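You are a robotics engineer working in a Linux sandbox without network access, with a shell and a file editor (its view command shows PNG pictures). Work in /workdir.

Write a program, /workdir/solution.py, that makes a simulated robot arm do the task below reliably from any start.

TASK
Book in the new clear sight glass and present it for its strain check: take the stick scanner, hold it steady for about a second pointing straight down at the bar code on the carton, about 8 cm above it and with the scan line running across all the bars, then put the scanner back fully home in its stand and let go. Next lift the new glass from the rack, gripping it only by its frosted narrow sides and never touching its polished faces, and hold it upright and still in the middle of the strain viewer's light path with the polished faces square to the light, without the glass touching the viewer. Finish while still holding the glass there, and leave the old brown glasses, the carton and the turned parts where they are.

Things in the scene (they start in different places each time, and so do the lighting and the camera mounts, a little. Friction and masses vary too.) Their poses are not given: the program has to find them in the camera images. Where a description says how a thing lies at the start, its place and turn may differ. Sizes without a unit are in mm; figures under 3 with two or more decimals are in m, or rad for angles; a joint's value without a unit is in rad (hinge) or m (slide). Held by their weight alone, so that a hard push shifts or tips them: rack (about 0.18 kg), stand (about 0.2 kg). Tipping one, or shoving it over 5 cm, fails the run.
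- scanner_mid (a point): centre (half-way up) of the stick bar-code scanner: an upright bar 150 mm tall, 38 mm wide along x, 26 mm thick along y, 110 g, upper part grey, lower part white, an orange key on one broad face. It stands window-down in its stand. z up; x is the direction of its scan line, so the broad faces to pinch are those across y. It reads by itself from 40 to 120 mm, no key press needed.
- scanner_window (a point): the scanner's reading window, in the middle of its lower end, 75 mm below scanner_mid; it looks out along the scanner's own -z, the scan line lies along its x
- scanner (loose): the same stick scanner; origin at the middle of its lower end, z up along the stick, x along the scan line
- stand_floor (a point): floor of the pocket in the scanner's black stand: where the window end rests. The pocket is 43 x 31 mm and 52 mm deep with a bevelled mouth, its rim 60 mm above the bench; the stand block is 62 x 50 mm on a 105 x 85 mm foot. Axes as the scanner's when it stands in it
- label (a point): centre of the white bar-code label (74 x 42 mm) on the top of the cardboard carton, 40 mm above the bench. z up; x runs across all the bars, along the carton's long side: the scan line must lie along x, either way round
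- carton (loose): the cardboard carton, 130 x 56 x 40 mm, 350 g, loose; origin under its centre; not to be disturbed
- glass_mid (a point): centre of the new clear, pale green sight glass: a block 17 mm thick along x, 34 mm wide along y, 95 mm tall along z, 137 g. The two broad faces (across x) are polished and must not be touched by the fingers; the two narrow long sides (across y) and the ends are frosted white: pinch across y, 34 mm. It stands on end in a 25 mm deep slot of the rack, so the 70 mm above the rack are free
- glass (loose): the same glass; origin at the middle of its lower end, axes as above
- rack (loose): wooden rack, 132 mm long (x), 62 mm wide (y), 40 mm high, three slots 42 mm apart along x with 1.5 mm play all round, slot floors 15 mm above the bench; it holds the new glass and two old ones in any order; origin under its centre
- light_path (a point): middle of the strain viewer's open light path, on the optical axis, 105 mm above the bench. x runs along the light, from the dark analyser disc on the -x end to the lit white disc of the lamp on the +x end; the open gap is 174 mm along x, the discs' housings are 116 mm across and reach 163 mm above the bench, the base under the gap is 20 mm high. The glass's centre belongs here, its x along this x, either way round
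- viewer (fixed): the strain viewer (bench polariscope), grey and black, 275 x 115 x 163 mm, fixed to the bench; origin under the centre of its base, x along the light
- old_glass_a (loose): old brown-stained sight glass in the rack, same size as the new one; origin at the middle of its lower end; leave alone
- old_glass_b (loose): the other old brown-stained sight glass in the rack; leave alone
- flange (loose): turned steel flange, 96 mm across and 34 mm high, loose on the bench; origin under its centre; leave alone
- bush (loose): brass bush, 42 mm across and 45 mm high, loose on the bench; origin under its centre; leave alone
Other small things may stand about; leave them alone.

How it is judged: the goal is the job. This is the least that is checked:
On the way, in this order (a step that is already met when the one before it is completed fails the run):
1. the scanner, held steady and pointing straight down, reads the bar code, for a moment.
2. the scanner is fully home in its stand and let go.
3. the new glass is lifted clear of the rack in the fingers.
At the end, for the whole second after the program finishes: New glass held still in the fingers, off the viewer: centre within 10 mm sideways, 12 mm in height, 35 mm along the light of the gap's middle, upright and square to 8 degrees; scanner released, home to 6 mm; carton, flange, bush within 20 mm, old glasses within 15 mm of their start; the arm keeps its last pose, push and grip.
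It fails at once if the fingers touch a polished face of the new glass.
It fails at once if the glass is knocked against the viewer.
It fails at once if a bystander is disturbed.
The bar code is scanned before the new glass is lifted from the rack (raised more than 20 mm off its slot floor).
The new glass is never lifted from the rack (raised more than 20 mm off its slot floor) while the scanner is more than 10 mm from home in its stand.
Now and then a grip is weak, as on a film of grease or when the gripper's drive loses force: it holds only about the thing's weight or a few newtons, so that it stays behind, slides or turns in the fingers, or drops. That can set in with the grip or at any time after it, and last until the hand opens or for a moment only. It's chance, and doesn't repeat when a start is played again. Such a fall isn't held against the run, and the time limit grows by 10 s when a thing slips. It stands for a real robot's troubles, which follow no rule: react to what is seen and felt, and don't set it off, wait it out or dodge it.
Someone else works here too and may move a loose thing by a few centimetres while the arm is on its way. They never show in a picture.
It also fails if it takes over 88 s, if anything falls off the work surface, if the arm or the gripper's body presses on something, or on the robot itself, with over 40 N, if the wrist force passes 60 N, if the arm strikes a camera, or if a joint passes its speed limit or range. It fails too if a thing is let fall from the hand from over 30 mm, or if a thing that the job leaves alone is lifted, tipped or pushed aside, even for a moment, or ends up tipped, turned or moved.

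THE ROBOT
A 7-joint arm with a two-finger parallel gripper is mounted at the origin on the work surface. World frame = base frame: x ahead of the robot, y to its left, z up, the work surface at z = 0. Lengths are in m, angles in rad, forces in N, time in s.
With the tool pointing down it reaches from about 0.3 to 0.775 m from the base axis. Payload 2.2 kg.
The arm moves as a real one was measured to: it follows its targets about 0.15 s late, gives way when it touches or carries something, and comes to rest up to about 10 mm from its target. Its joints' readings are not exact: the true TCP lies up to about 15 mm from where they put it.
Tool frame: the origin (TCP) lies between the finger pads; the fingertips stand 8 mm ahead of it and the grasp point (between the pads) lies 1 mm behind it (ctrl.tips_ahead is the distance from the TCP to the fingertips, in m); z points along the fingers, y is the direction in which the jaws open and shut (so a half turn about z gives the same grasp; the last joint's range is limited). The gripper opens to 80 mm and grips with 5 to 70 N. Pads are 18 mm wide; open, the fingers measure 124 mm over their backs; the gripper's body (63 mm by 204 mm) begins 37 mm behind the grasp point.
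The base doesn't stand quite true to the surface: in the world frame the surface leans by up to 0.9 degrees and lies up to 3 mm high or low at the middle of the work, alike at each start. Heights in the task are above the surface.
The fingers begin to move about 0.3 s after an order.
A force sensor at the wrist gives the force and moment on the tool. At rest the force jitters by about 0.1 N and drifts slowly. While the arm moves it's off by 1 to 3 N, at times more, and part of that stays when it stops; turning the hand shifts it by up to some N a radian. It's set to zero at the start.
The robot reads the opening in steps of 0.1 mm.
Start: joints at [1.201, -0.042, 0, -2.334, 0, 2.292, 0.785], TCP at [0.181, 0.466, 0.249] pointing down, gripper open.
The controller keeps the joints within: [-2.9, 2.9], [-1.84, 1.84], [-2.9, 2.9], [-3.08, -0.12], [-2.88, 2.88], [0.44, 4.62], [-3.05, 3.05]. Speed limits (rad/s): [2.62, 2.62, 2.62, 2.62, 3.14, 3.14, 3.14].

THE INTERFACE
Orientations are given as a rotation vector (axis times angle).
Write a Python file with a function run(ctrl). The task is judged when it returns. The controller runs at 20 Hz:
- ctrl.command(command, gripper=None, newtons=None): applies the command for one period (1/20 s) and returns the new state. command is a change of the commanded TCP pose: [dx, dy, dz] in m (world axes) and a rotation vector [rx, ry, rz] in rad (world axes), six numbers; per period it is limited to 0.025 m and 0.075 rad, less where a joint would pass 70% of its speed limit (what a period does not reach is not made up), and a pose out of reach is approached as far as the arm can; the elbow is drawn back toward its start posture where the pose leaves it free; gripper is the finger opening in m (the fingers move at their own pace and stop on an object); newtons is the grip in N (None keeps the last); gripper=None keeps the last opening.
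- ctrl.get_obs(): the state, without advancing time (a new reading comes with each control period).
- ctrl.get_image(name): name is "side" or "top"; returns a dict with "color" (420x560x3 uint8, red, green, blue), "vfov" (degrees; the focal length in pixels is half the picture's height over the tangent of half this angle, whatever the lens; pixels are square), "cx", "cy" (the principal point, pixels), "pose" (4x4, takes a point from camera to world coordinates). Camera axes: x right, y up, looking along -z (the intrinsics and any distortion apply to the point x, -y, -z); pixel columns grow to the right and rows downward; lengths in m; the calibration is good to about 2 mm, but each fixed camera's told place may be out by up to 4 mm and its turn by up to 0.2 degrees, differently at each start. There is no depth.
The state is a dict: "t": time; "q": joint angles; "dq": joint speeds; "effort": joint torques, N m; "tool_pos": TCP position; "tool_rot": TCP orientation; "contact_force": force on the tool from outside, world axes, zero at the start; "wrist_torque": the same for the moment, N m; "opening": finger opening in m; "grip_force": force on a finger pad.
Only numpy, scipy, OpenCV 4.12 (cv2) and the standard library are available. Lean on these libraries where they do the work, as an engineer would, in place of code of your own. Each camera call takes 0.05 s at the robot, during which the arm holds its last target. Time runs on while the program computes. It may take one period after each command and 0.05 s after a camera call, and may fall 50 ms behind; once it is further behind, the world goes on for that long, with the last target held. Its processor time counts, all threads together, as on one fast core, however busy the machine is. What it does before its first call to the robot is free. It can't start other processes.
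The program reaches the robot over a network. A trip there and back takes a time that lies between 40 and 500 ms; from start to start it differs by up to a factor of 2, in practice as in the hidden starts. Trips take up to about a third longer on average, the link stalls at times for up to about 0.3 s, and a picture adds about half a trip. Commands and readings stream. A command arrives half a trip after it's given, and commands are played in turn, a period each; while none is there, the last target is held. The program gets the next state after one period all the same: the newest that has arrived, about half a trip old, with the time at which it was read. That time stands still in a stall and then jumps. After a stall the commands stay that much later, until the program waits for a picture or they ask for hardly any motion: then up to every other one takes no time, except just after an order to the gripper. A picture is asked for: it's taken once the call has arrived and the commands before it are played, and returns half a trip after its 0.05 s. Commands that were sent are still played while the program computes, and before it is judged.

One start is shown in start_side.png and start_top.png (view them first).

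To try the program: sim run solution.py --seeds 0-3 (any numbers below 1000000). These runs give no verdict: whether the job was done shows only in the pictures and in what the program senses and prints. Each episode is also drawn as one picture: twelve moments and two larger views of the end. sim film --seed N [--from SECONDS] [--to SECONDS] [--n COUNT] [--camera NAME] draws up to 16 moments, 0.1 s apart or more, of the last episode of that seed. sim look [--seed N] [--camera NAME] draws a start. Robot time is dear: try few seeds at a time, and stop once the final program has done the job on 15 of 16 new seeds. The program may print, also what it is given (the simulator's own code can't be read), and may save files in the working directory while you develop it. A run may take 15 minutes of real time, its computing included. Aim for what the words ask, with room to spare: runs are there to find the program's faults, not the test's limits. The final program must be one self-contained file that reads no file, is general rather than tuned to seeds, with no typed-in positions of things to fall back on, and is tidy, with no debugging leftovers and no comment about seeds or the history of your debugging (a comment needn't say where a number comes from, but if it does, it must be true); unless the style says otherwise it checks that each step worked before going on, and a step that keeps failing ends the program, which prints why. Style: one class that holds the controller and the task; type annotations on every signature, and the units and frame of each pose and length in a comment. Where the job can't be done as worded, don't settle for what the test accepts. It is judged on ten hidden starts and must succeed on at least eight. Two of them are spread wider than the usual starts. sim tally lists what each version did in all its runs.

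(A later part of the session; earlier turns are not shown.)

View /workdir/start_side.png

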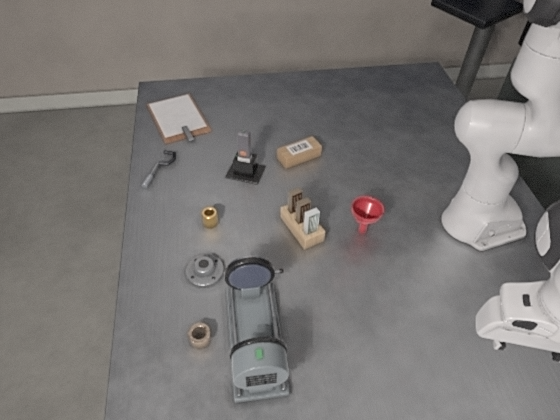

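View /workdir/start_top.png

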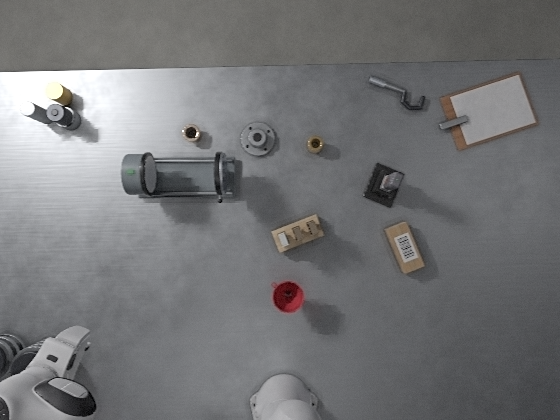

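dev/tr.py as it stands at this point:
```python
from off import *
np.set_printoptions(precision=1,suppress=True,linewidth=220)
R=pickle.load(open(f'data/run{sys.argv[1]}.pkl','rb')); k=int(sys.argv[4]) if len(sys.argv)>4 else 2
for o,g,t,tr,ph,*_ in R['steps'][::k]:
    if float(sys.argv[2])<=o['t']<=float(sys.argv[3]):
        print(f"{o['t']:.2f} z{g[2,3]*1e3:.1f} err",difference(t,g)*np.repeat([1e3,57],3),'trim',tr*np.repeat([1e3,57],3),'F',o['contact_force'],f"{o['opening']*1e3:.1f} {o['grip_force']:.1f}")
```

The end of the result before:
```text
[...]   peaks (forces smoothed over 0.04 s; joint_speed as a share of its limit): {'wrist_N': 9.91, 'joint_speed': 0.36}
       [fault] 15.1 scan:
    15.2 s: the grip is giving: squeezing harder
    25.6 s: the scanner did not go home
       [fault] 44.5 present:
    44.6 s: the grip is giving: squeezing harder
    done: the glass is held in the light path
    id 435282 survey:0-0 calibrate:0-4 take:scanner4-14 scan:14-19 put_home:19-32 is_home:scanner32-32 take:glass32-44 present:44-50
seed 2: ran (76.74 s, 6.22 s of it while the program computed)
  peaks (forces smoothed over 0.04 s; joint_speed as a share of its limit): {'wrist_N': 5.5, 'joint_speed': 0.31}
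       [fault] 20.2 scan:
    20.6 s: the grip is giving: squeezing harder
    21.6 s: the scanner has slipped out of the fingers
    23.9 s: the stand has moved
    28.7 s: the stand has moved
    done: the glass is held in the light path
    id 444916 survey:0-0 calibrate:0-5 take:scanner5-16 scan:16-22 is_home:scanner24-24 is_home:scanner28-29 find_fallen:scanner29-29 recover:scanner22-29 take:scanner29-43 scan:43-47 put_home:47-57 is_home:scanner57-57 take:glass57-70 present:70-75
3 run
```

```bash
cd /workdir && export OMP_NUM_THREADS=1; python3 dev/show.py 450619 23 66; cp data/z.png data/z0.png; python3 dev/show.py 444916 20 58;cp data/z.png data/z2.png; python3 dev/show.py 435282 12 58; sim tally | tail -2; sim film --seed 0 --from 24 --to 60 --n 16
```

View /workdir/data/z0.png

View /workdir/data/z2.png

```text
30.4 look:scanner hand[ 2.  -2.1  0.7 -0.2]0.91 scanner[ 1.2  0.3  0.3 -0.1]0.59  75.0 0.0 [ 0.7 -0.9  0.3]
32.6 look:scanner hand[ 0.6 -0.   0.4  0.1]0.96 scanner[ 0.2  0.2  0.  -0. ]0.66  75.0 0.0 [ 0.7 -1.   0.7]
37.9 look:stand hand[-0.2  0.2  0.  -0. ]0.97 stand[ 0.1 -0.   0.3 -0. ]0.82 scanner[-1.9  1.   1.  -0.3]0.63 [111.8   0.1  48.3] 38.9 39.0 [ 0.8 -0.8 -0.6]
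42.8 look:carton hand[-1.   1.3 -0.8  0. ]0.91 carton[ 0.2 -0.4 -0.2 -0. ]0.79 scanner[-2.8  3.6 -0.   0. ]0.65 [112.   -0.3  45.4] 38.9 39.1 [-0.4 -0.5 -2. ]
45.2 look:carton hand[ 0.1  0.2  0.  -0. ]0.91 carton[ 0.3 -0.3 -0.  -0. ]0.79 scanner[-0.5  1.1  0.8  0. ]0.64 [111.7  -0.4  44.2] 38.9 39.1 [-0.6 -0.5 -2. ]
48.3 look:stand hand[-0.2 -0.7 -0.5  0. ]0.64 stand[ 0.2  0.1 -0.  -0. ]0.86 scanner[-0.3 -0.8 -0.5  0. ]0.51 [111.7  -0.4  44.3] 38.9 39.1 [-0.6 -0.4 -1.8]
51.7 look:stand hand[-0.1 -0.  -0.   0. ]0.61 stand[ 0.1  0.  -0.  -0. ]0.83 scanner[-0.1  0.1 -0.   0. ]0.33 [111.8  -0.5  44.2] 38.9 39.1 [-0.3 -0.3 -1.8]
54.3 look:stand hand[ 0.1  0.  -0.2  0. ]0.64 stand[ 0.1  0.1  0.  -0. ]0.88 scanner[-0.2 13.8  5.8  0.1]0.44 [111.5  -0.4  29.2] 38.9 39.1 [-0.2 -0.7 -1.5]
57.9 look:stand hand[-0.2 -0.3  0.4 -0. ]0.67 stand[-0.   1.5 -0.1 -2. ]0.68 scanner[ -0.2  -0.7 -29.6  -0. ]0.06 [139.7  -0.8  39.3] 38.5 68.5 [-1.  -0.3  0.6]
62.3 look:stand hand[ 0.   0.3 -0.2  0. ]0.67 stand[ 0.2 -0.2 -0.1  0.4]0.72 scanner[ 0.   0.9 -0.3  0. ]0.30 [139.9  -0.8  38.8] 38.5 68.4 [-0.4  0.4  0.3]
20.6 look:carton hand[-0.7  0.7  0.   0. ]0.99 carton[-0.9 -0.   0.6 -0. ]0.77 scanner[-0.9  0.5 -0.8  0. ]0.85 [  1.5   0.1 124.9] 26.0 5.0 [-0.4  0.4 -1.2]
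23.9 is_home:scanner hand[0. 0. 0. 0.]0.90  75.0 0.0 [-1.4 -0.3  0.2]
28.7 is_home:scanner hand[0. 0. 0. 0.]0.75  75.0 0.0 [ 0.  -0.3  0.2]
29.1 find_fallen:scanner hand[0.  0.1 0.1 0. ]0.74  75.0 0.0 [-0.1 -0.1 -0.1]
35.4 look:scanner hand[-0.1 -0.   0.1 -0. ]1.00 scanner[0.1 0.5 0.4 0.1]0.76  75.0 0.0 [-0.7  0.7 -0.1]
37.4 look:scanner hand[-0.4  0.3  0.1 -0. ]1.00 scanner[-0.1 -0.1 -0.1  0.1]0.76  75.0 0.0 [-0.5  0.3  0.3]
42.9 look:stand hand[ 0.5 -0.1 -0.4 -0. ]0.96 stand[ 0.   0.3 -0.3  0. ]0.92 scanner[1.7 1.4 3.8 0. ]0.84 [ -1.   -0.3 120.5] 25.9 39.7 [-0.3  0.1 -1.2]
44.2 look:carton hand[-0.2  0.2 -0.1  0. ]0.99 carton[ 0.  -0.1 -0.  -0. ]0.77 scanner[-0.3 -0.5  0.2  0. ]0.84 [ -0.3  -0.4 120.3] 25.9 39.7 [-0.5  0.1 -1.4]
47.4 look:carton hand[-0. -0.  0.  0.]0.99 carton[ 0.1 -0.2  0.  -0. ]0.77 scanner[-0.2 -0.7  0.2  0. ]0.84 [  0.3  -0.6 120.1] 25.9 39.7 [-0.3  0.2 -1.4]
51.5 look:stand hand[-0.2 -0.6 -0.1 -0. ]0.87 stand[ 0.2 -0.1 -0.1  0. ]0.93 scanner[ 0.5 -0.9 -1.5 -0. ]0.90 [  1.3  -0.7 121.4] 25.9 39.7 [-0.5 -0.1 -1.1]
55.0 look:stand hand[ 0.1  0.4  0.  -0. ]0.87 stand[ 0.2 -0.1 -0.1  0. ]0.90 scanner[-0.   0.3 -0.5 -0. ]0.79 [  1.2  -0.6 122. ] 25.9 39.7 [-0.8  0.9  2.6]
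57.3 is_home:scanner hand[ 0. -0.  0. -0.]0.84  75.0 0.0 [ 0.5 -0.5  0.2]
13.7 look:stand hand[-0.1 -0.6 -0.1  0. ]0.96 stand[-0.1 -0.  -0.2 -0. ]0.85 scanner[-0.1 -0.5 -0.4  0. ]0.90 [ -0.8   0.  125.6] 25.9 39.5 [-0.4  0.  -0.9]
17.1 look:carton hand[-0.1 -0.6 -0.  -0.1]0.76 carton[ 0.4 -0.4  0.5 -0. ]0.76 scanner[ 0.1 -0.3 -4.  -0.1]0.78 [ -0.7   0.1 129.5] 25.6 69.8 [-0.3  0.1 -1.2]
19.3 look:carton hand[ 0.  -0.   0.1 -0. ]0.81 carton[ 0.2 -0.3 -0.1 -0. ]0.76 scanner[ 0.2 -0.1 -0.  -0. ]0.76 [ -0.5   0.3 129.7] 25.6 69.8 [-0.2 -0.2 -1. ]
22.4 look:stand hand[0.  0.8 0.4 0. ]0.95 stand[ 0.2  0.2  0.1 -0. ]0.88 scanner[0.3 0.5 1.5 0. ]0.91 [ -0.5   0.3 128.6] 25.6 69.8 [-0.4  0.3 -0.6]
25.6 look:stand hand[ 0.4 -0.4 -0.2  0. ]0.96 stand[-0.1  0.2 -0.1 -0. ]0.86 scanner[ 0.3 -0.3 -0.   0. ]0.91 [ -0.5   0.4 128.4] 25.6 69.8 [-0.2  0.1 -0.9]
29.5 look:stand hand[-0.1  0.2 -0.1 -0. ]0.92 stand[ 0.1 -0.3 -0.2 -0. ]0.89 scanner[-0.2  0.2 -1.3 -0. ]0.91 [ -0.6   0.4 129.6] 25.6 69.7 [-0.6  0.1  0.5]
31.9 is_home:scanner hand[-0.  0.  0.  0.]0.95  75.0 0.0 [-0.5 -0.4 -0.2]
35.5 look:rack hand[ 0.1 -0.2  0.1 -0. ]0.90 rack[-0.3  0.  -0.1 -0. ]0.87  75.0 0.0 [ 0.3 -0.   0.1]
37.4 look:rack hand[ 0.  -0.5 -0.  -0. ]0.93 rack[-0.3  0.1 -0.  -0. ]0.87  75.0 0.0 [0.3 0.7 0.5]
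41.7 look:rack hand[ 0.1  0.3 -0.   0. ]0.94 rack[-0.1 -0.1 -0.2 -0. ]0.87 glass[-0.1  0.2  0.2  0. ]0.52 [ 0.5 -0.  71.7] 33.8 39.9 [-0.1 -0.1 -1.1]
43.6 look:rack hand[-0.1 -0.   0.1  0. ]0.94 rack[ 0.1 -0.1  0.1 -0. ]0.88 glass[ 0.3  1.3 -2.1  0.1]0.69 [ 1.8 -0.  73.8] 33.8 39.9 [ 0.  -0.  -1.2]
48.1 look:viewer hand[ 0.2  0.3 -0.5 -0. ]0.11 viewer[-0.   0.   0.1 -0. ]0.44 glass[ 0.4  0.2 -5.  -0. ]0.42 [ 1.8  0.1 78.3] 33.6 69.9 [ 0.2  0.1 -1.3]
50.5 look:viewer hand[ 0.   0.   0.1 -0. ]0.14 viewer[ 0. -0.  0. -0.]0.44 glass[ 0.1 -0.3 -0.6 -0. ]0.40 [ 1.5  0.1 79.1] 33.6 69.9 [ 0.3  0.  -0.9]
version 8, dev/dev_solution.py: 3 runs, on seeds 0-2; peak wrist force 19 N, highest fall 105 mm, largest shift of a thing to be left alone 0 mm
The program as it stands hasn't run.
picture: /workdir/pics/part_2_0.png
```

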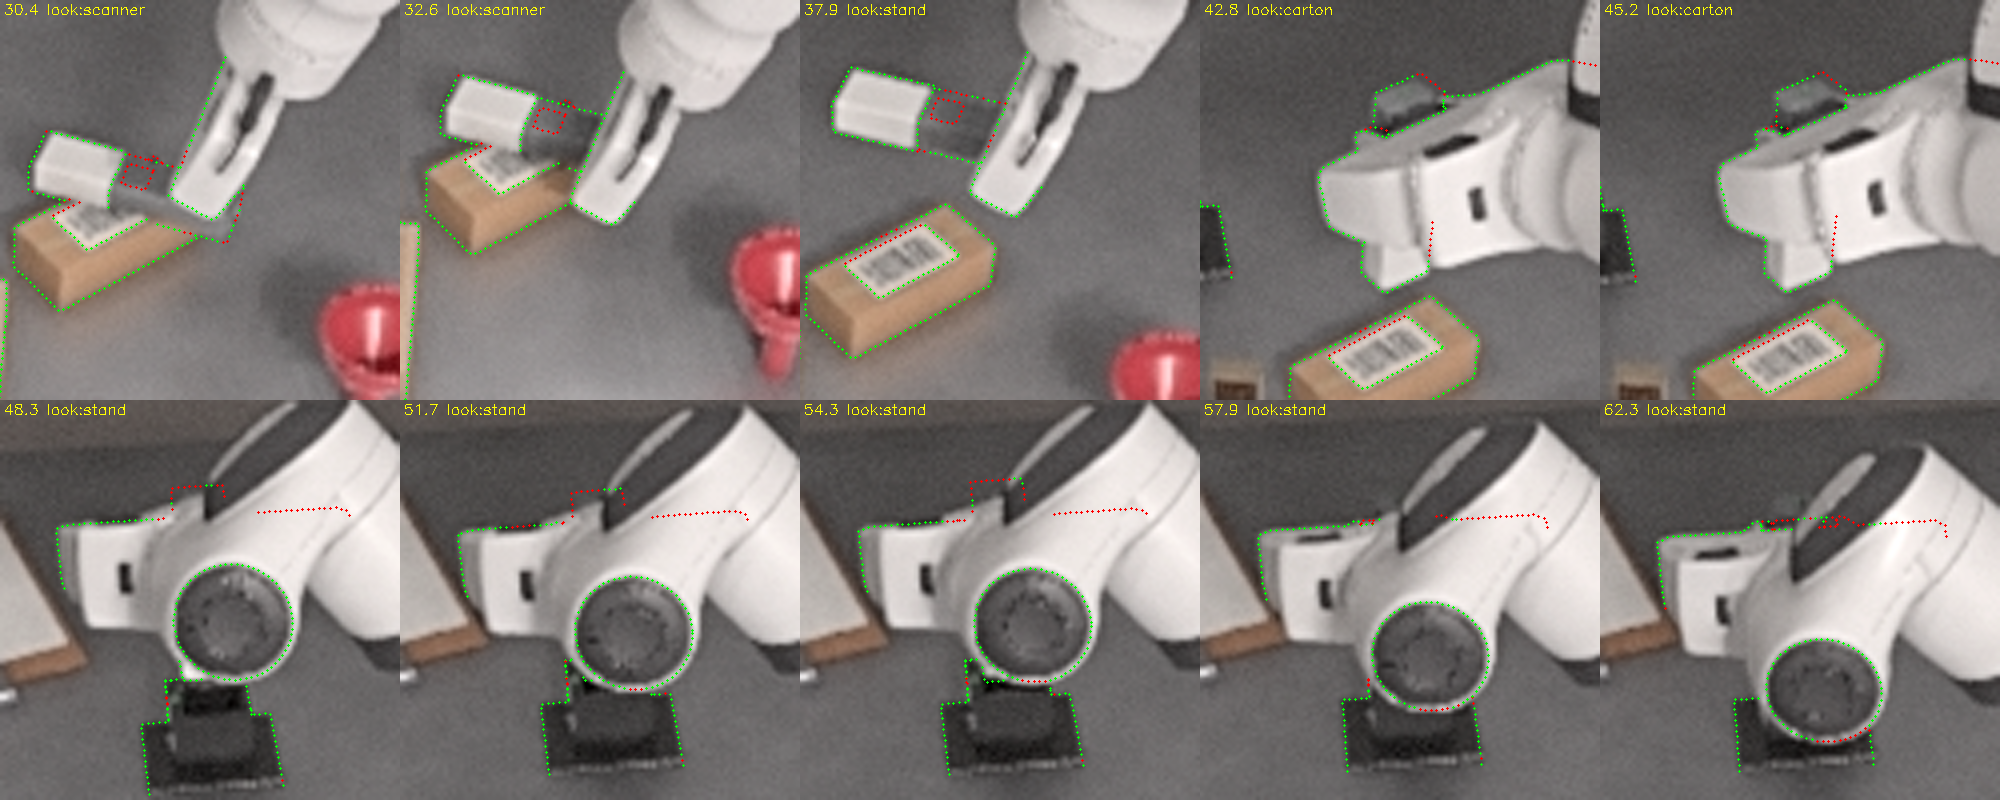

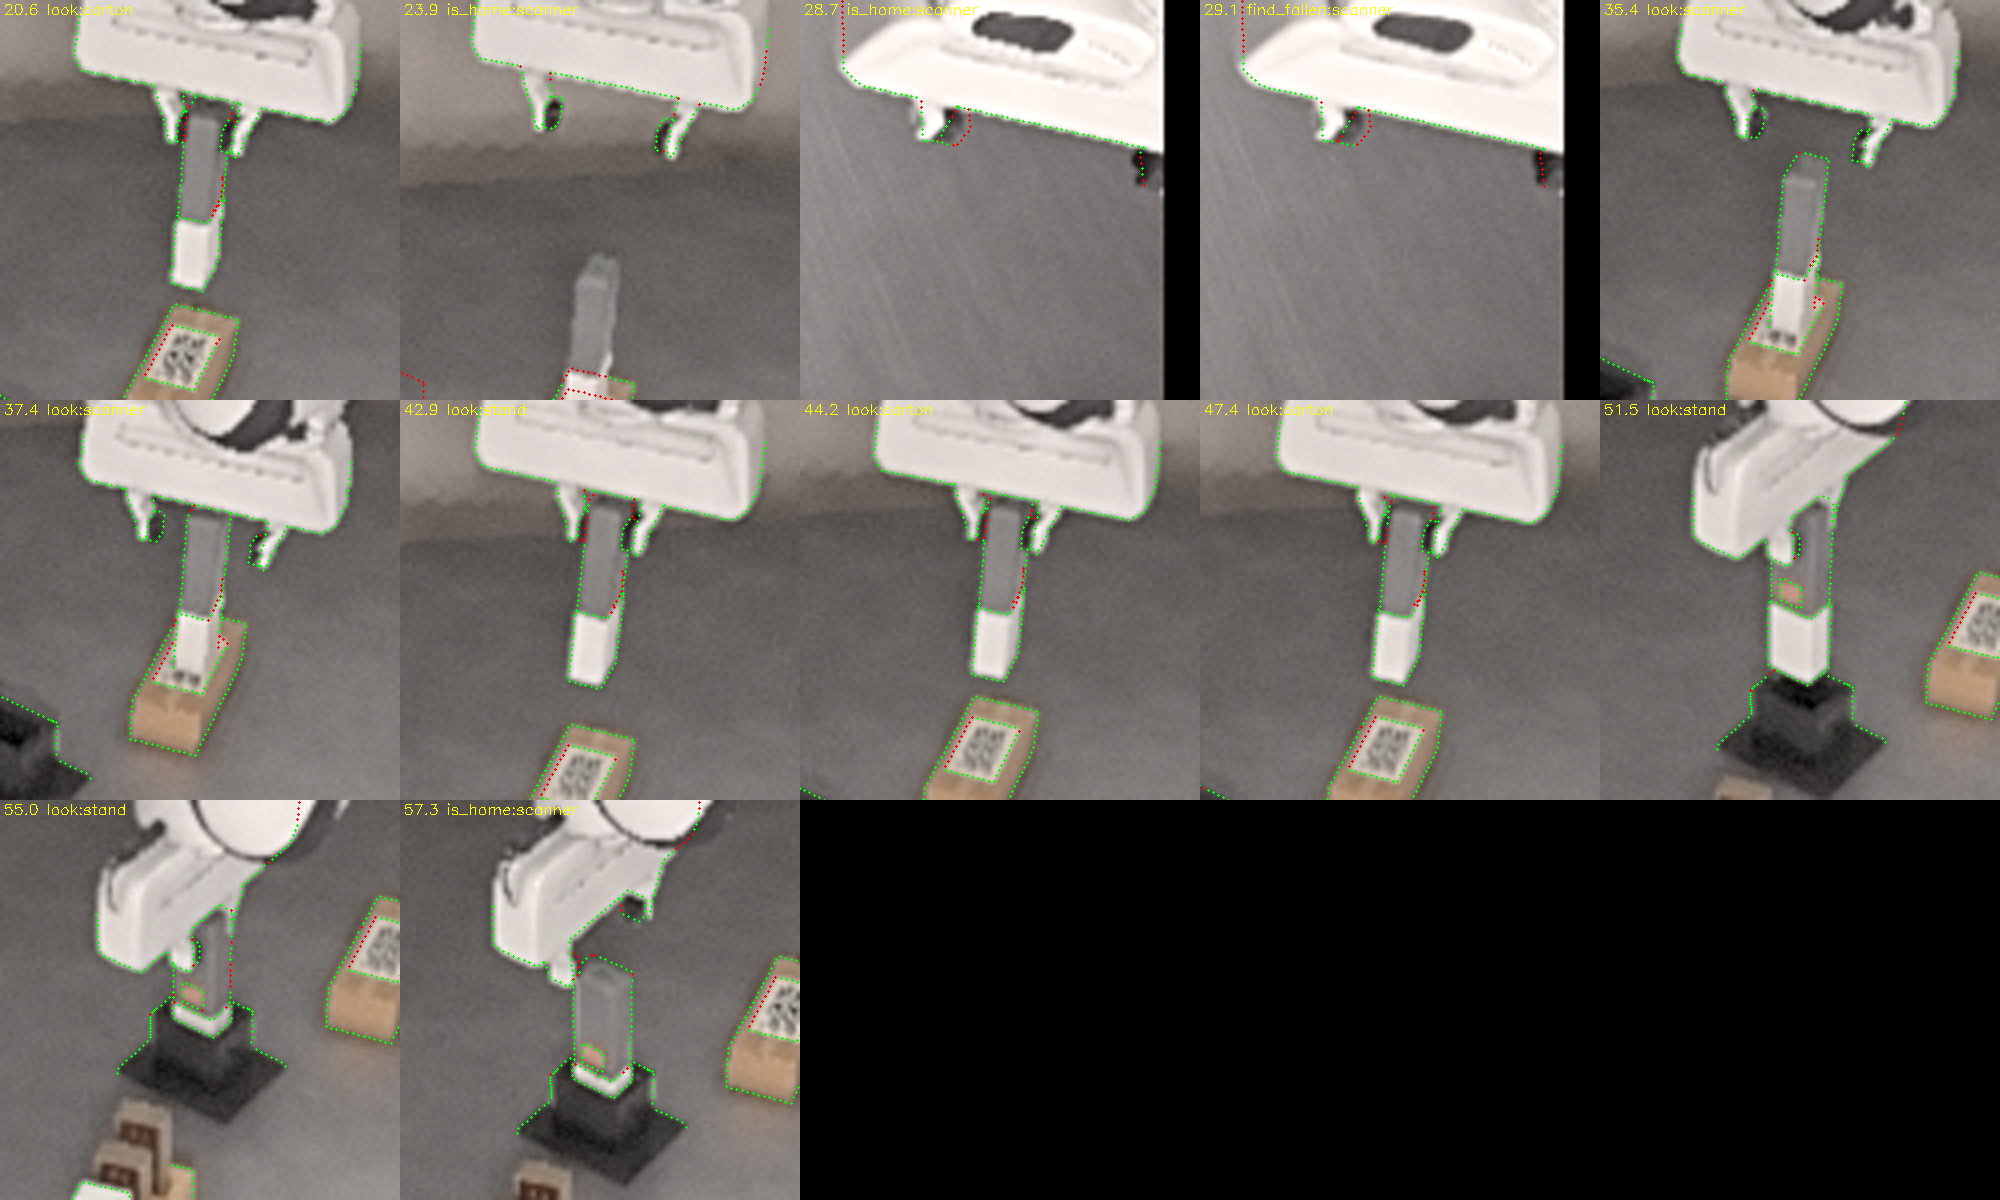

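View /workdir/data/z.png

```bash
cd /workdir && export OMP_NUM_THREADS=1; python3 dev/tr.py 450619 48 58 3; python3 dev/tr.py 435282 22.5 30 3
```

View /workdir/pics/part_2_0.png

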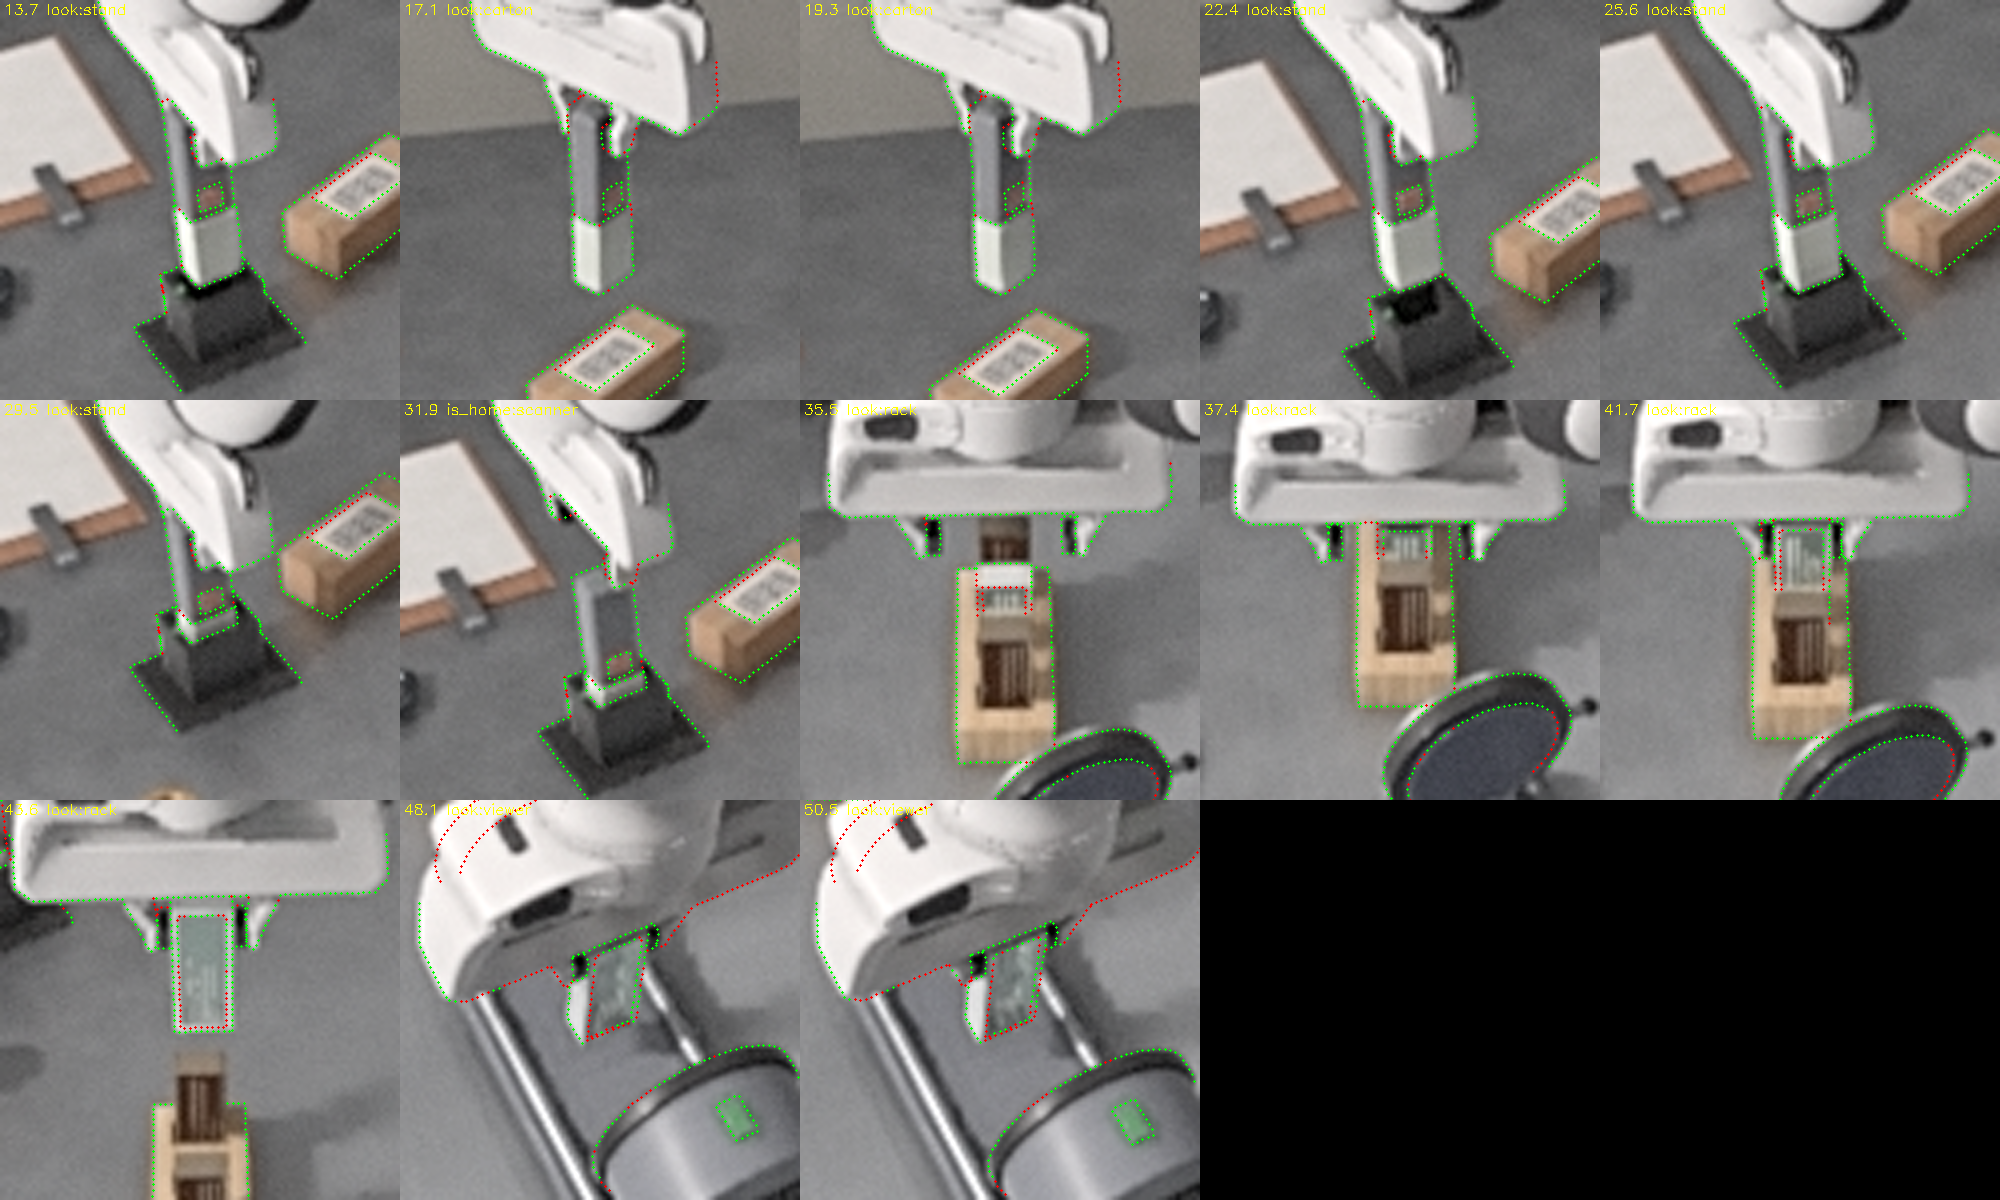

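```text
48.02 z207.0 err [-2.3  0.6 -2.7  0.2 -0.1 -0.4] trim [ 804.4 1756.4 -748.4  -74.1  -24.1  -25.8] F [ 0.1  0.2 -1.7] 38.9 39.1
48.58 z206.7 err [ 0.7 -0.7  2.6 -0.3 -0.3 -0. ] trim [ 827.2 1716.3 -733.6  -71.4  -25.3  -25.2] F [-0.4 -0.3 -1.7] 38.9 39.1
48.73 z202.7 err [ 0.7 -0.8  6.5 -0.3 -0.3  0. ] trim [ 848.1 1719.1 -679.2  -74.1  -22.3  -24.5] F [-0.3 -0.6 -1.9] 38.9 39.1
48.88 z196.4 err [ 0.5 -0.8 11.5 -0.1 -0.3  0. ] trim [ 860.7 1724.  -631.1  -74.1  -18.8  -24.3] F [-0.3 -0.7 -1.5] 38.9 39.1
49.03 z190.6 err [-0.1 -0.2 11.6  0.  -0.3 -0. ] trim [ 881.9 1737.4 -594.   -74.1  -16.3  -24.9] F [ 0.8 -1.3 -0.8] 38.9 39.1
49.18 z188.0 err [-1.1  0.4  6.5  0.1 -0.1 -0. ] trim [ 899.1 1756.8 -580.3  -73.6  -15.6  -25.7] F [-1.  -0.3 -2. ] 38.9 39.1
49.33 z188.0 err [-1.8  0.7  1.9  0.1 -0.  -0.1] trim [ 921.2 1775.  -568.2  -68.7  -16.6  -25.6] F [-0.2  0.2 -1.8] 38.9 39.1
49.48 z188.0 err [-1.4  0.6  2.3  0.  -0.  -0. ] trim [ 941.6 1784.1 -551.8  -63.2  -17.4  -24.9] F [-0.2 -0.5 -1.6] 38.9 39.1
49.63 z188.0 err [-1.   0.4  3.4  0.  -0.1  0. ] trim [ 953.1 1980.7 -501.8  -64.4  -17.   -22.9] F [-0.3 -0.4 -1.8] 38.9 39.1
49.78 z188.0 err [-1.   0.4  3.3  0.  -0.1  0. ] trim [ 965.1 2366.4 -414.5  -70.3  -15.6  -19.6] F [-0.4 -0.4 -1.7] 38.9 39.1
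49.93 z188.0 err [-1.   0.4  2.3  0.  -0.   0. ] trim [ 977.8 2700.  -329.2  -74.1  -14.3  -16.7] F [-0.3 -0.2 -1.9] 38.9 39.1
50.08 z188.0 err [-0.8  0.4  1.4  0.  -0.   0. ] trim [ 989.6 2700.  -265.5  -74.1  -13.6  -14.4] F [-0.1 -0.3 -1.6] 38.9 39.1
50.23 z188.0 err [-0.5  0.2  1.4  0.  -0.   0. ] trim [ 997.8 2700.  -221.6  -74.1  -13.2  -12.9] F [-0.2 -0.3 -1.6] 38.9 39.1
50.38 z187.4 err [-0.4  0.2  2.   0.  -0.   0. ] trim [1000.8 2700.  -194.2  -73.3  -12.7  -12. ] F [-0.1 -0.5 -1.8] 38.9 39.1
50.53 z184.5 err [-0.4  0.2  4.8  0.1 -0.   0. ] trim [ 999.2 2700.  -198.5  -71.2  -12.7  -12.3] F [-0.5 -0.2 -1.1] 38.9 39.1
50.68 z179.6 err [-0.3  0.3  9.5 -0.1 -0.1  0. ] trim [ 997.9 2700.  -204.3  -69.3  -12.7  -12.9] F [-0.5  0.5  1.4] 38.9 39.1
50.73 z173.2 err [-0.3  0.3 15.8 -0.1 -0.1  0. ] trim [ 990.1 2700.  -204.3  -68.2  -12.3  -12.9] F [-0.8  0.4  2.6] 38.9 39.1
50.98 z188.8 err [ 0.1 -0.  -0.  -0.1  0.   0. ] trim [ 965.9 2695.  -188.   -68.1  -10.6  -11.8] F [-1.7  1.1  6.2] 38.9 39.0
51.13 z188.8 err [ 0.2 -0.2 -0.4 -0.3 -0.  -0. ] trim [ 965.9 2695.  -188.   -68.1  -10.6  -11.8] F [-2.4  1.7 11.3] 38.9 39.0
51.28 z188.8 err [ 0.7 -0.3  0.3 -0.4  0.   0.1] trim [ 965.9 2695.  -188.   -68.1  -10.6  -11.8] F [-0.2 -0.3 -1.2] 38.9 39.1
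51.43 z188.8 err [ 1.  -0.2  0.5 -0.1  0.1  0.2] trim [ 965.9 2695.  -188.   -68.1  -10.6  -11.8] F [-0.2 -0.3 -1.9] 38.9 39.1
52.13 z192.5 err [ 0.8 -0.1 -2.6 -0.1  0.1  0.2] trim [ 940.3 2691.9 -208.   -70.6   -9.1  -12.9] F [-0.3 -0.4 -1.8] 38.9 39.1
52.28 z192.5 err [ 1.2 -0.4 -0.9  0.   0.1  0.3] trim [ 897.1 2688.9 -241.7  -73.8   -6.8  -14.7] F [-0.1 -0.6 -1.6] 38.9 39.1
52.43 z190.9 err [ 1.2  1.   1.6 -0.3  0.   0.2] trim [ 862.2 2696.6 -272.9  -74.1   -4.2  -17.3] F [-0.6 -0.5 -1.8] 38.9 39.1
52.58 z188.0 err [ 0.9  3.5  4.6 -0.6 -0.1  0. ] trim [ 783.6 2699.2 -265.9  -74.1    1.5  -17.2] F [-0.2 -0.4 -1.8] 38.9 39.1
52.73 z188.0 err [-0.6  1.4  3.  -0.2  0.  -0.2] trim [ 736.5 2700.  -206.9  -74.1    6.5  -14.7] F [-0.1 -0.3 -2. ] 38.9 39.1
52.88 z188.0 err [-1.1  0.   1.4  0.1  0.  -0.2] trim [ 783.4 2700.  -127.1  -74.1    7.2  -12.2] F [-0.2 -0.6 -1.6] 38.9 39.1
53.03 z188.0 err [-0.6  0.1  1.2  0.3 -0.  -0.2] trim [ 832.2 2700.   -76.1  -74.     5.3  -10.3] F [-0.3 -0.4 -1.7] 38.9 39.1
53.18 z187.4 err [-0.2  0.3  2.   0.3 -0.1 -0.1] trim [ 886.  2700.   -55.9  -73.3    1.5   -9.4] F [-0.3 -0.1 -1.6] 38.9 39.1
53.33 z184.5 err [-0.2  0.4  4.6  0.3 -0.1 -0. ] trim [ 898.  2700.   -98.5  -72.    -1.7  -10.8] F [-0.3 -0.2 -1.6] 38.9 39.1
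53.48 z179.6 err [-0.2  0.4  9.2  0.1 -0.1 -0.1] trim [ 902.1 2700.  -144.3  -70.9   -4.3  -12.5] F [-0.8 -0.   1.7] 38.9 39.1
53.63 z173.2 err [-0.2  0.3 15.4 -0.1 -0.2 -0.1] trim [ 896.3 2700.  -171.7  -70.1   -6.2  -13. ] F [-1.2  0.9  5.6] 38.9 39.1
53.78 z188.6 err [ 0.3 -0.5  0.  -0.3 -0.1 -0. ] trim [ 889.3 2700.  -176.9  -69.9   -6.5  -12.9] F [-1.5  0.8  6.6] 38.9 39.0
53.93 z188.6 err [ 0.6 -0.2  0.3 -0.2  0.1  0.1] trim [ 889.3 2700.  -176.9  -69.9   -6.5  -12.9] F [-0.4 -0.5 -1.5] 38.9 39.1
54.08 z188.6 err [ 0.7 -0.3  0.4 -0.1  0.1  0.1] trim [ 889.3 2700.  -176.9  -69.9   -6.5  -12.9] F [-0.2 -0.5 -1.8] 38.9 39.1
54.67 z188.6 err [ 0.9 -0.2  0.8 -0.1  0.1  0.2] trim [ 889.3 2700.  -176.9  -69.9   -6.5  -12.9] F [-0.4 -0.4 -1.7] 38.5 68.5
54.82 z187.5 err [ 0.8 -1.9  2.   1.3  0.1  0.1] trim [ 889.3 2700.  -176.9  -69.9   -6.5  -12.9] F [-0.2 -0.5 -1.6] 38.5 68.5
54.97 z184.2 err [-0.6 -5.7  4.1  5.   0.2  0. ] trim [ 889.3 2700.  -176.9  -69.9   -6.5  -12.9] F [-0.3 -0.5  1.9] 38.5 68.5
55.12 z183.1 err [-0.4 -1.   4.3  3.3  0.3 -0.3] trim [ 889.3 2700.  -176.9  -69.9   -6.5  -12.9] F [ 0.1 -0.4  4.5] 38.5 68.5
55.26 z187.4 err [ 1.   6.1 -0.9 -3.2  0.1 -0. ] trim [ 889.3 2700.  -176.9  -69.9   -6.5  -12.9] F [-3.5  2.2  6.6] 38.5 68.5
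55.42 z187.4 err [ 1.4  3.2 -0.2 -2.3  0.3  0.1] trim [ 889.3 2700.  -176.9  -69.9   -6.5  -12.9] F [ 0.2 -0.6 -0.7] 38.5 68.5
55.57 z187.4 err [ 0.9 -0.8  0.  -1.4  0.4  0.1] trim [ 889.3 2700.  -176.9  -69.9   -6.5  -12.9] F [-0.1 -0.6 -0.8] 38.5 68.5
55.72 z187.4 err [ 1.  -0.8  0.1 -1.3  0.4  0.1] trim [ 767.7 2572.3  -58.3  -74.1    3.4   -4.7] F [-0.6 -0.2  0.1] 38.5 68.5
55.87 z187.4 err [ 1.  -0.6  0.  -1.2  0.4  0.1] trim [ 679.1 2451.8   61.9  -74.1   12.7    2.6] F [-0.9 -0.4 -0.1] 38.5 68.5
56.02 z187.4 err [ 0.9 -0.4  0.  -1.   0.4 -0. ] trim [ 587.8 2336.9  158.   -74.1   20.6    9.5] F [-0.7 -0.9 -0.2] 38.5 68.5
56.17 z187.4 err [ 1.1 -0.4  0.  -0.7  0.2 -0. ] trim [ 502.1 2237.4  222.1  -74.1   26.3   15.3] F [-0.6 -0.7 -0.5] 38.5 68.5
56.32 z187.4 err [ 1.2 -0.4  0.1 -0.5  0.1 -0.1] trim [ 431.  2164.2  256.3  -74.1   30.1   19.5] F [-0.7 -0.8 -0.6] 38.5 68.5
56.47 z187.4 err [ 1.2 -0.6  0.1 -0.3  0.  -0.1] trim [ 384.4 2116.2  273.9  -74.1   32.3   22. ] F [-0.8 -1.  -0.2] 38.5 68.5
56.62 z187.4 err [ 1.3 -0.7  0.1 -0.2 -0.  -0.1] trim [ 363.9 2086.3  284.1  -74.1   33.3   23.4] F [-0.5 -0.8 -0.2] 38.5 68.5
56.77 z186.2 err [ 1.2 -0.9  1.4 -0.  -0.1 -0.1] trim [ 362.9 2080.   287.8  -74.1   33.5   23.6] F [-0.7 -1.   0.1] 38.5 68.5
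56.92 z182.7 err [ 1.2 -1.1  4.9  0.2 -0.1 -0.1] trim [ 362.9 2080.   287.8  -74.1   33.5   23.6] F [-0.9 -0.8  0.3] 38.5 68.5
57.07 z177.4 err [ 1.1 -1.1 10.1  0.5 -0.2 -0.2] trim [ 362.9 2080.   287.8  -74.1   33.5   23.6] F [-1.4 -0.3  0.8] 38.5 68.5
57.22 z170.7 err [ 1.  -1.2 16.5  0.9 -0.3 -0.2] trim [ 362.9 2080.   287.8  -74.1   33.5   23.6] F [-2.5 -0.2  5.3] 38.5 68.5
57.37 z187.1 err [-0.2 -0.2 -0.2 -0.  -0.1 -0.1] trim [ 362.9 2080.   287.8  -74.1   33.5   23.6] F [-3.1  0.4 11.6] 38.5 68.5
57.52 z187.1 err [ 0.  -0.9  0.4  0.1 -0.1 -0.1] trim [ 362.9 2080.   287.8  -74.1   33.5   23.6] F [-0.9 -0.3  0.8] 38.5 68.5
57.67 z187.1 err [ 0.2 -1.   0.4  0.2 -0.1 -0.1] trim [ 362.9 2080.   287.8  -74.1   33.5   23.6] F [-1.3 -0.5  0.5] 38.5 68.5
22.95 z214.3 err [ 2.   0.9  5.5  0.  -0.1  0.3] trim [  -77.7   -58.3 -1280.9    -0.5   -66.5     3.3] F [-0.3  0.1 -0.7] 25.6 69.8
23.10 z208.8 err [ 1.   0.9  8.2  0.  -0.2  0.3] trim [ -269.    -65.5 -1400.     -7.6   -68.4     0.5] F [-0.9  0.5 -1.6] 25.6 69.8
23.25 z202.5 err [-0.7  1.1  9.3  0.  -0.2  0.2] trim [ -421.8   -47.  -1400.     -9.9   -70.2    -2.1] F [-0.6 -0.1 -0.8] 25.6 69.8
23.39 z197.8 err [-1.5  1.1  8.5  0.1 -0.2  0.2] trim [ -506.     -2.8 -1400.     -4.4   -71.6    -3.4] F [-0.8 -0.1 -0.7] 25.6 69.8
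23.55 z196.7 err [-1.6  1.1  3.1  0.1 -0.1  0.2] trim [ -554.4    47.5 -1400.      5.    -72.9    -3.5] F [-0.5  0.  -1. ] 25.6 69.8
23.70 z196.7 err [-1.5  1.  -0.1  0.1 -0.   0.2] trim [ -582.6    87.3 -1400.     14.9   -74.     -2.7] F [-0.5  0.2 -1.5] 25.6 69.8
23.85 z196.7 err [-0.3  0.4  1.2  0.1 -0.2  0.2] trim [ -587.8    96.3 -1400.     18.    -74.4    -2.2] F [-0.3 -0.4 -0.8] 25.6 69.8
24.00 z196.7 err [ 0.4  0.1  2.4  0.  -0.3  0.2] trim [ -600.6   261.5 -1400.     16.8   -75.4    -3.7] F [-0.3  0.3 -0.8] 25.6 69.8
24.14 z196.7 err [ 0.4  0.1  1.9  0.  -0.2  0.2] trim [ -613.8   552.5 -1400.      8.    -76.3    -7. ] F [-0.5  0.3 -1. ] 25.6 69.8
24.30 z196.7 err [ 0.2  0.1  1.   0.1 -0.2  0.2] trim [ -625.6   787.9 -1400.      0.3   -77.3   -10. ] F [-0.1 -0.2 -0.7] 25.6 69.8
24.45 z195.4 err [ 0.1  0.1  1.7  0.1 -0.1  0.2] trim [ -633.1   852.1 -1400.     -1.4   -78.2   -11.8] F [-0.4 -0.  -0.7] 25.6 69.8
24.59 z191.7 err [-0.1  0.1  4.4  0.1 -0.1  0.2] trim [ -631.1   864.4 -1400.     -1.2   -79.    -12.9] F [-0.6 -0.2 -1. ] 25.6 69.8
24.75 z186.3 err [-0.6  0.2  6.9  0.2  0.1  0.2] trim [ -615.9   866.4 -1400.     -0.4   -79.7   -12.7] F [ 0.2  0.4 -1.7] 25.6 69.8
24.90 z179.5 err [-0.5  0.1 10.3  0.2  0.1  0.2] trim [ -587.9   852.2 -1400.      1.6   -80.2   -10.4] F [-1.6  1.3  4.3] 25.6 69.7
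25.05 z189.8 err [-0.1  0.  -0.2 -0.  -0.  -0. ] trim [ -568.7   841.3 -1400.      2.8   -80.5    -8.9] F [-1.6  0.8  9. ] 25.6 69.7
25.20 z189.8 err [ 0.3 -0.2  0.2 -0.  -0.1 -0. ] trim [ -568.7   841.3 -1400.      2.8   -80.5    -8.9] F [-0.3 -0.  -0.8] 25.6 69.8
25.35 z189.8 err [ 0.4 -0.2  0.5 -0.1 -0.1 -0. ] trim [ -568.7   841.3 -1400.      2.8   -80.5    -8.9] F [-0.2 -0.3 -0.7] 25.6 69.8
26.02 z190.9 err [ 0.5 -0.2 -0.7 -0.1 -0.1  0. ] trim [ -568.7   841.3 -1400.      2.8   -80.5    -8.9] F [-0.2  0.1 -0.9] 25.6 69.8
26.18 z199.5 err [ 0.5 -0.2 -9.  -0.1 -0.1  0. ] trim [ -572.3   855.  -1400.      1.2   -80.4   -11. ] F [-0.  -0.2 -1.5] 25.6 69.8
26.33 z200.6 err [ 1.3 -0.7 -4.8  0.   0.1  0. ] trim [ -575.4   859.3 -1400.     -0.7   -80.3   -12.3] F [ 0.2  0.1 -1.3] 25.6 69.8
26.48 z199.9 err [ 1.9 -0.5  2.7  0.1  0.1  0. ] trim [ -573.    813.6 -1395.1    -9.    -80.1   -12.2] F [-0.5  0.2 -0.9] 25.6 69.8
26.63 z196.5 err [0.8 2.9 5.5 0.2 0.1 0.2] trim [ -535.3   909.5 -1382.5   -28.1   -80.2   -13. ] F [-0.6  0.1 -0.9] 25.6 69.8
26.78 z196.5 err [0.1 1.3 1.6 0.2 0.2 0.1] trim [ -480.9   975.9 -1383.9   -43.4   -80.9   -12.4] F [-0.6 -0.  -0.6] 25.6 69.8
26.93 z196.5 err [-0.7 -0.1 -2.5  0.1  0.2 -0. ] trim [ -475.9   959.6 -1397.1   -47.4   -81.3   -10.6] F [-0.8  0.2 -0.8] 25.6 69.8
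27.08 z196.5 err [-0.3 -0.2 -2.5 -0.   0.  -0. ] trim [ -451.9   746.3 -1375.9   -39.1   -81.1    -8.8] F [-0.5 -0.  -1.1] 25.6 69.8
27.23 z196.5 err [ 0.5 -0.6 -0.5 -0.1 -0.2 -0. ] trim [ -416.8   473.9 -1345.1   -28.7   -80.8    -8.3] F [-0.3 -0.1 -0.6] 25.6 69.8
27.38 z195.9 err [ 0.8 -0.7  1.4 -0.1 -0.2 -0. ] trim [ -383.2   425.2 -1315.2   -28.5   -80.5   -11. ] F [-0.3  0.1 -0.8] 25.6 69.8
27.53 z192.9 err [ 0.4 -0.4  3.7 -0.  -0.1 -0. ] trim [ -350.3   437.3 -1285.5   -32.7   -80.2   -14.1] F [-0.1 -0.2 -0.4] 25.6 69.8
27.68 z188.1 err [-1.1  0.2  5.6  0.   0.1 -0. ] trim [ -318.2   441.6 -1256.5   -34.7   -79.8   -15.5] F [-0.3 -0.3 -0.4] 25.6 69.8
27.83 z181.7 err [-2.   0.8  8.7  0.1  0.1 -0. ] trim [ -288.3   444.4 -1229.7   -30.    -79.6   -13.5] F [-0.3  0.  -0.3] 25.6 69.8
27.98 z174.3 err [-2.2  1.  10.7  0.   0.1  0. ] trim [ -263.1   456.3 -1208.1   -20.2   -79.4   -10.1] F [ 0.1 -0.2 -0.9] 25.6 69.8
28.13 z166.5 err [-2.   1.  11.   0.   0.1  0. ] trim [ -250.1   476.5 -1198.1    -8.8   -79.3    -6.9] F [ 0.6  0.6 -0.3] 25.6 69.8
28.28 z158.6 err [-1.7  1.  10.7  0.1  0.1  0. ] trim [ -247.8   494.2 -1198.9     2.1   -79.3    -4. ] F [-0.2 -0.9 -0.7] 25.6 69.8
28.43 z151.2 err [-1.3  0.9 10.1  0.1  0.1  0. ] trim [ -255.3   503.7 -1209.9    11.7   -79.4    -1.3] F [-0.4 -0.6 -1.3] 25.6 69.8
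28.58 z144.9 err [-0.9  0.7  8.8  0.   0.   0. ] trim [ -271.1   507.3 -1229.9    19.1   -79.7     1.1] F [-0.2 -0.6 -0.6] 25.6 69.8
28.73 z140.0 err [-0.5  0.6  6.8  0.   0.   0.1] trim [ -296.    508.4 -1259.3    24.4   -80.      2.7] F [-0.8 -0.  -0.8] 25.6 69.8
28.88 z137.1 err [-0.2  0.5  4.   0.  -0.   0.1] trim [ -328.1   509.9 -1296.5    27.9   -80.5     3.6] F [-0.  -0.5 -0.2] 25.6 69.8
29.03 z136.5 err [ 0.2  0.2  2.  -0.  -0.1  0.1] trim [ -368.5   514.  -1342.1    30.    -81.      3.8] F [-0.4 -0.1  0.5] 25.6 69.7
29.18 z136.5 err [ 0.3  0.2  2.  -0.  -0.1  0.1] trim [ -402.9   526.4 -1379.9    30.6   -81.2     2.9] F [-0.7  0.4  0.6] 25.6 69.7
29.33 z136.5 err [ 0.6  0.1  2.  -0.  -0.1  0.1] trim [ -412.4   531.6 -1390.3    30.6   -81.3     2.4] F [-0.7 -0.   0.5] 25.6 69.7
29.93 z136.5 err [ 0.7  0.   1.9 -0.  -0.1  0.1] trim [ -412.4   531.6 -1390.3    30.6   -81.3     2.4] F [-0.4 -0.2 -0. ] 25.8 39.8
```

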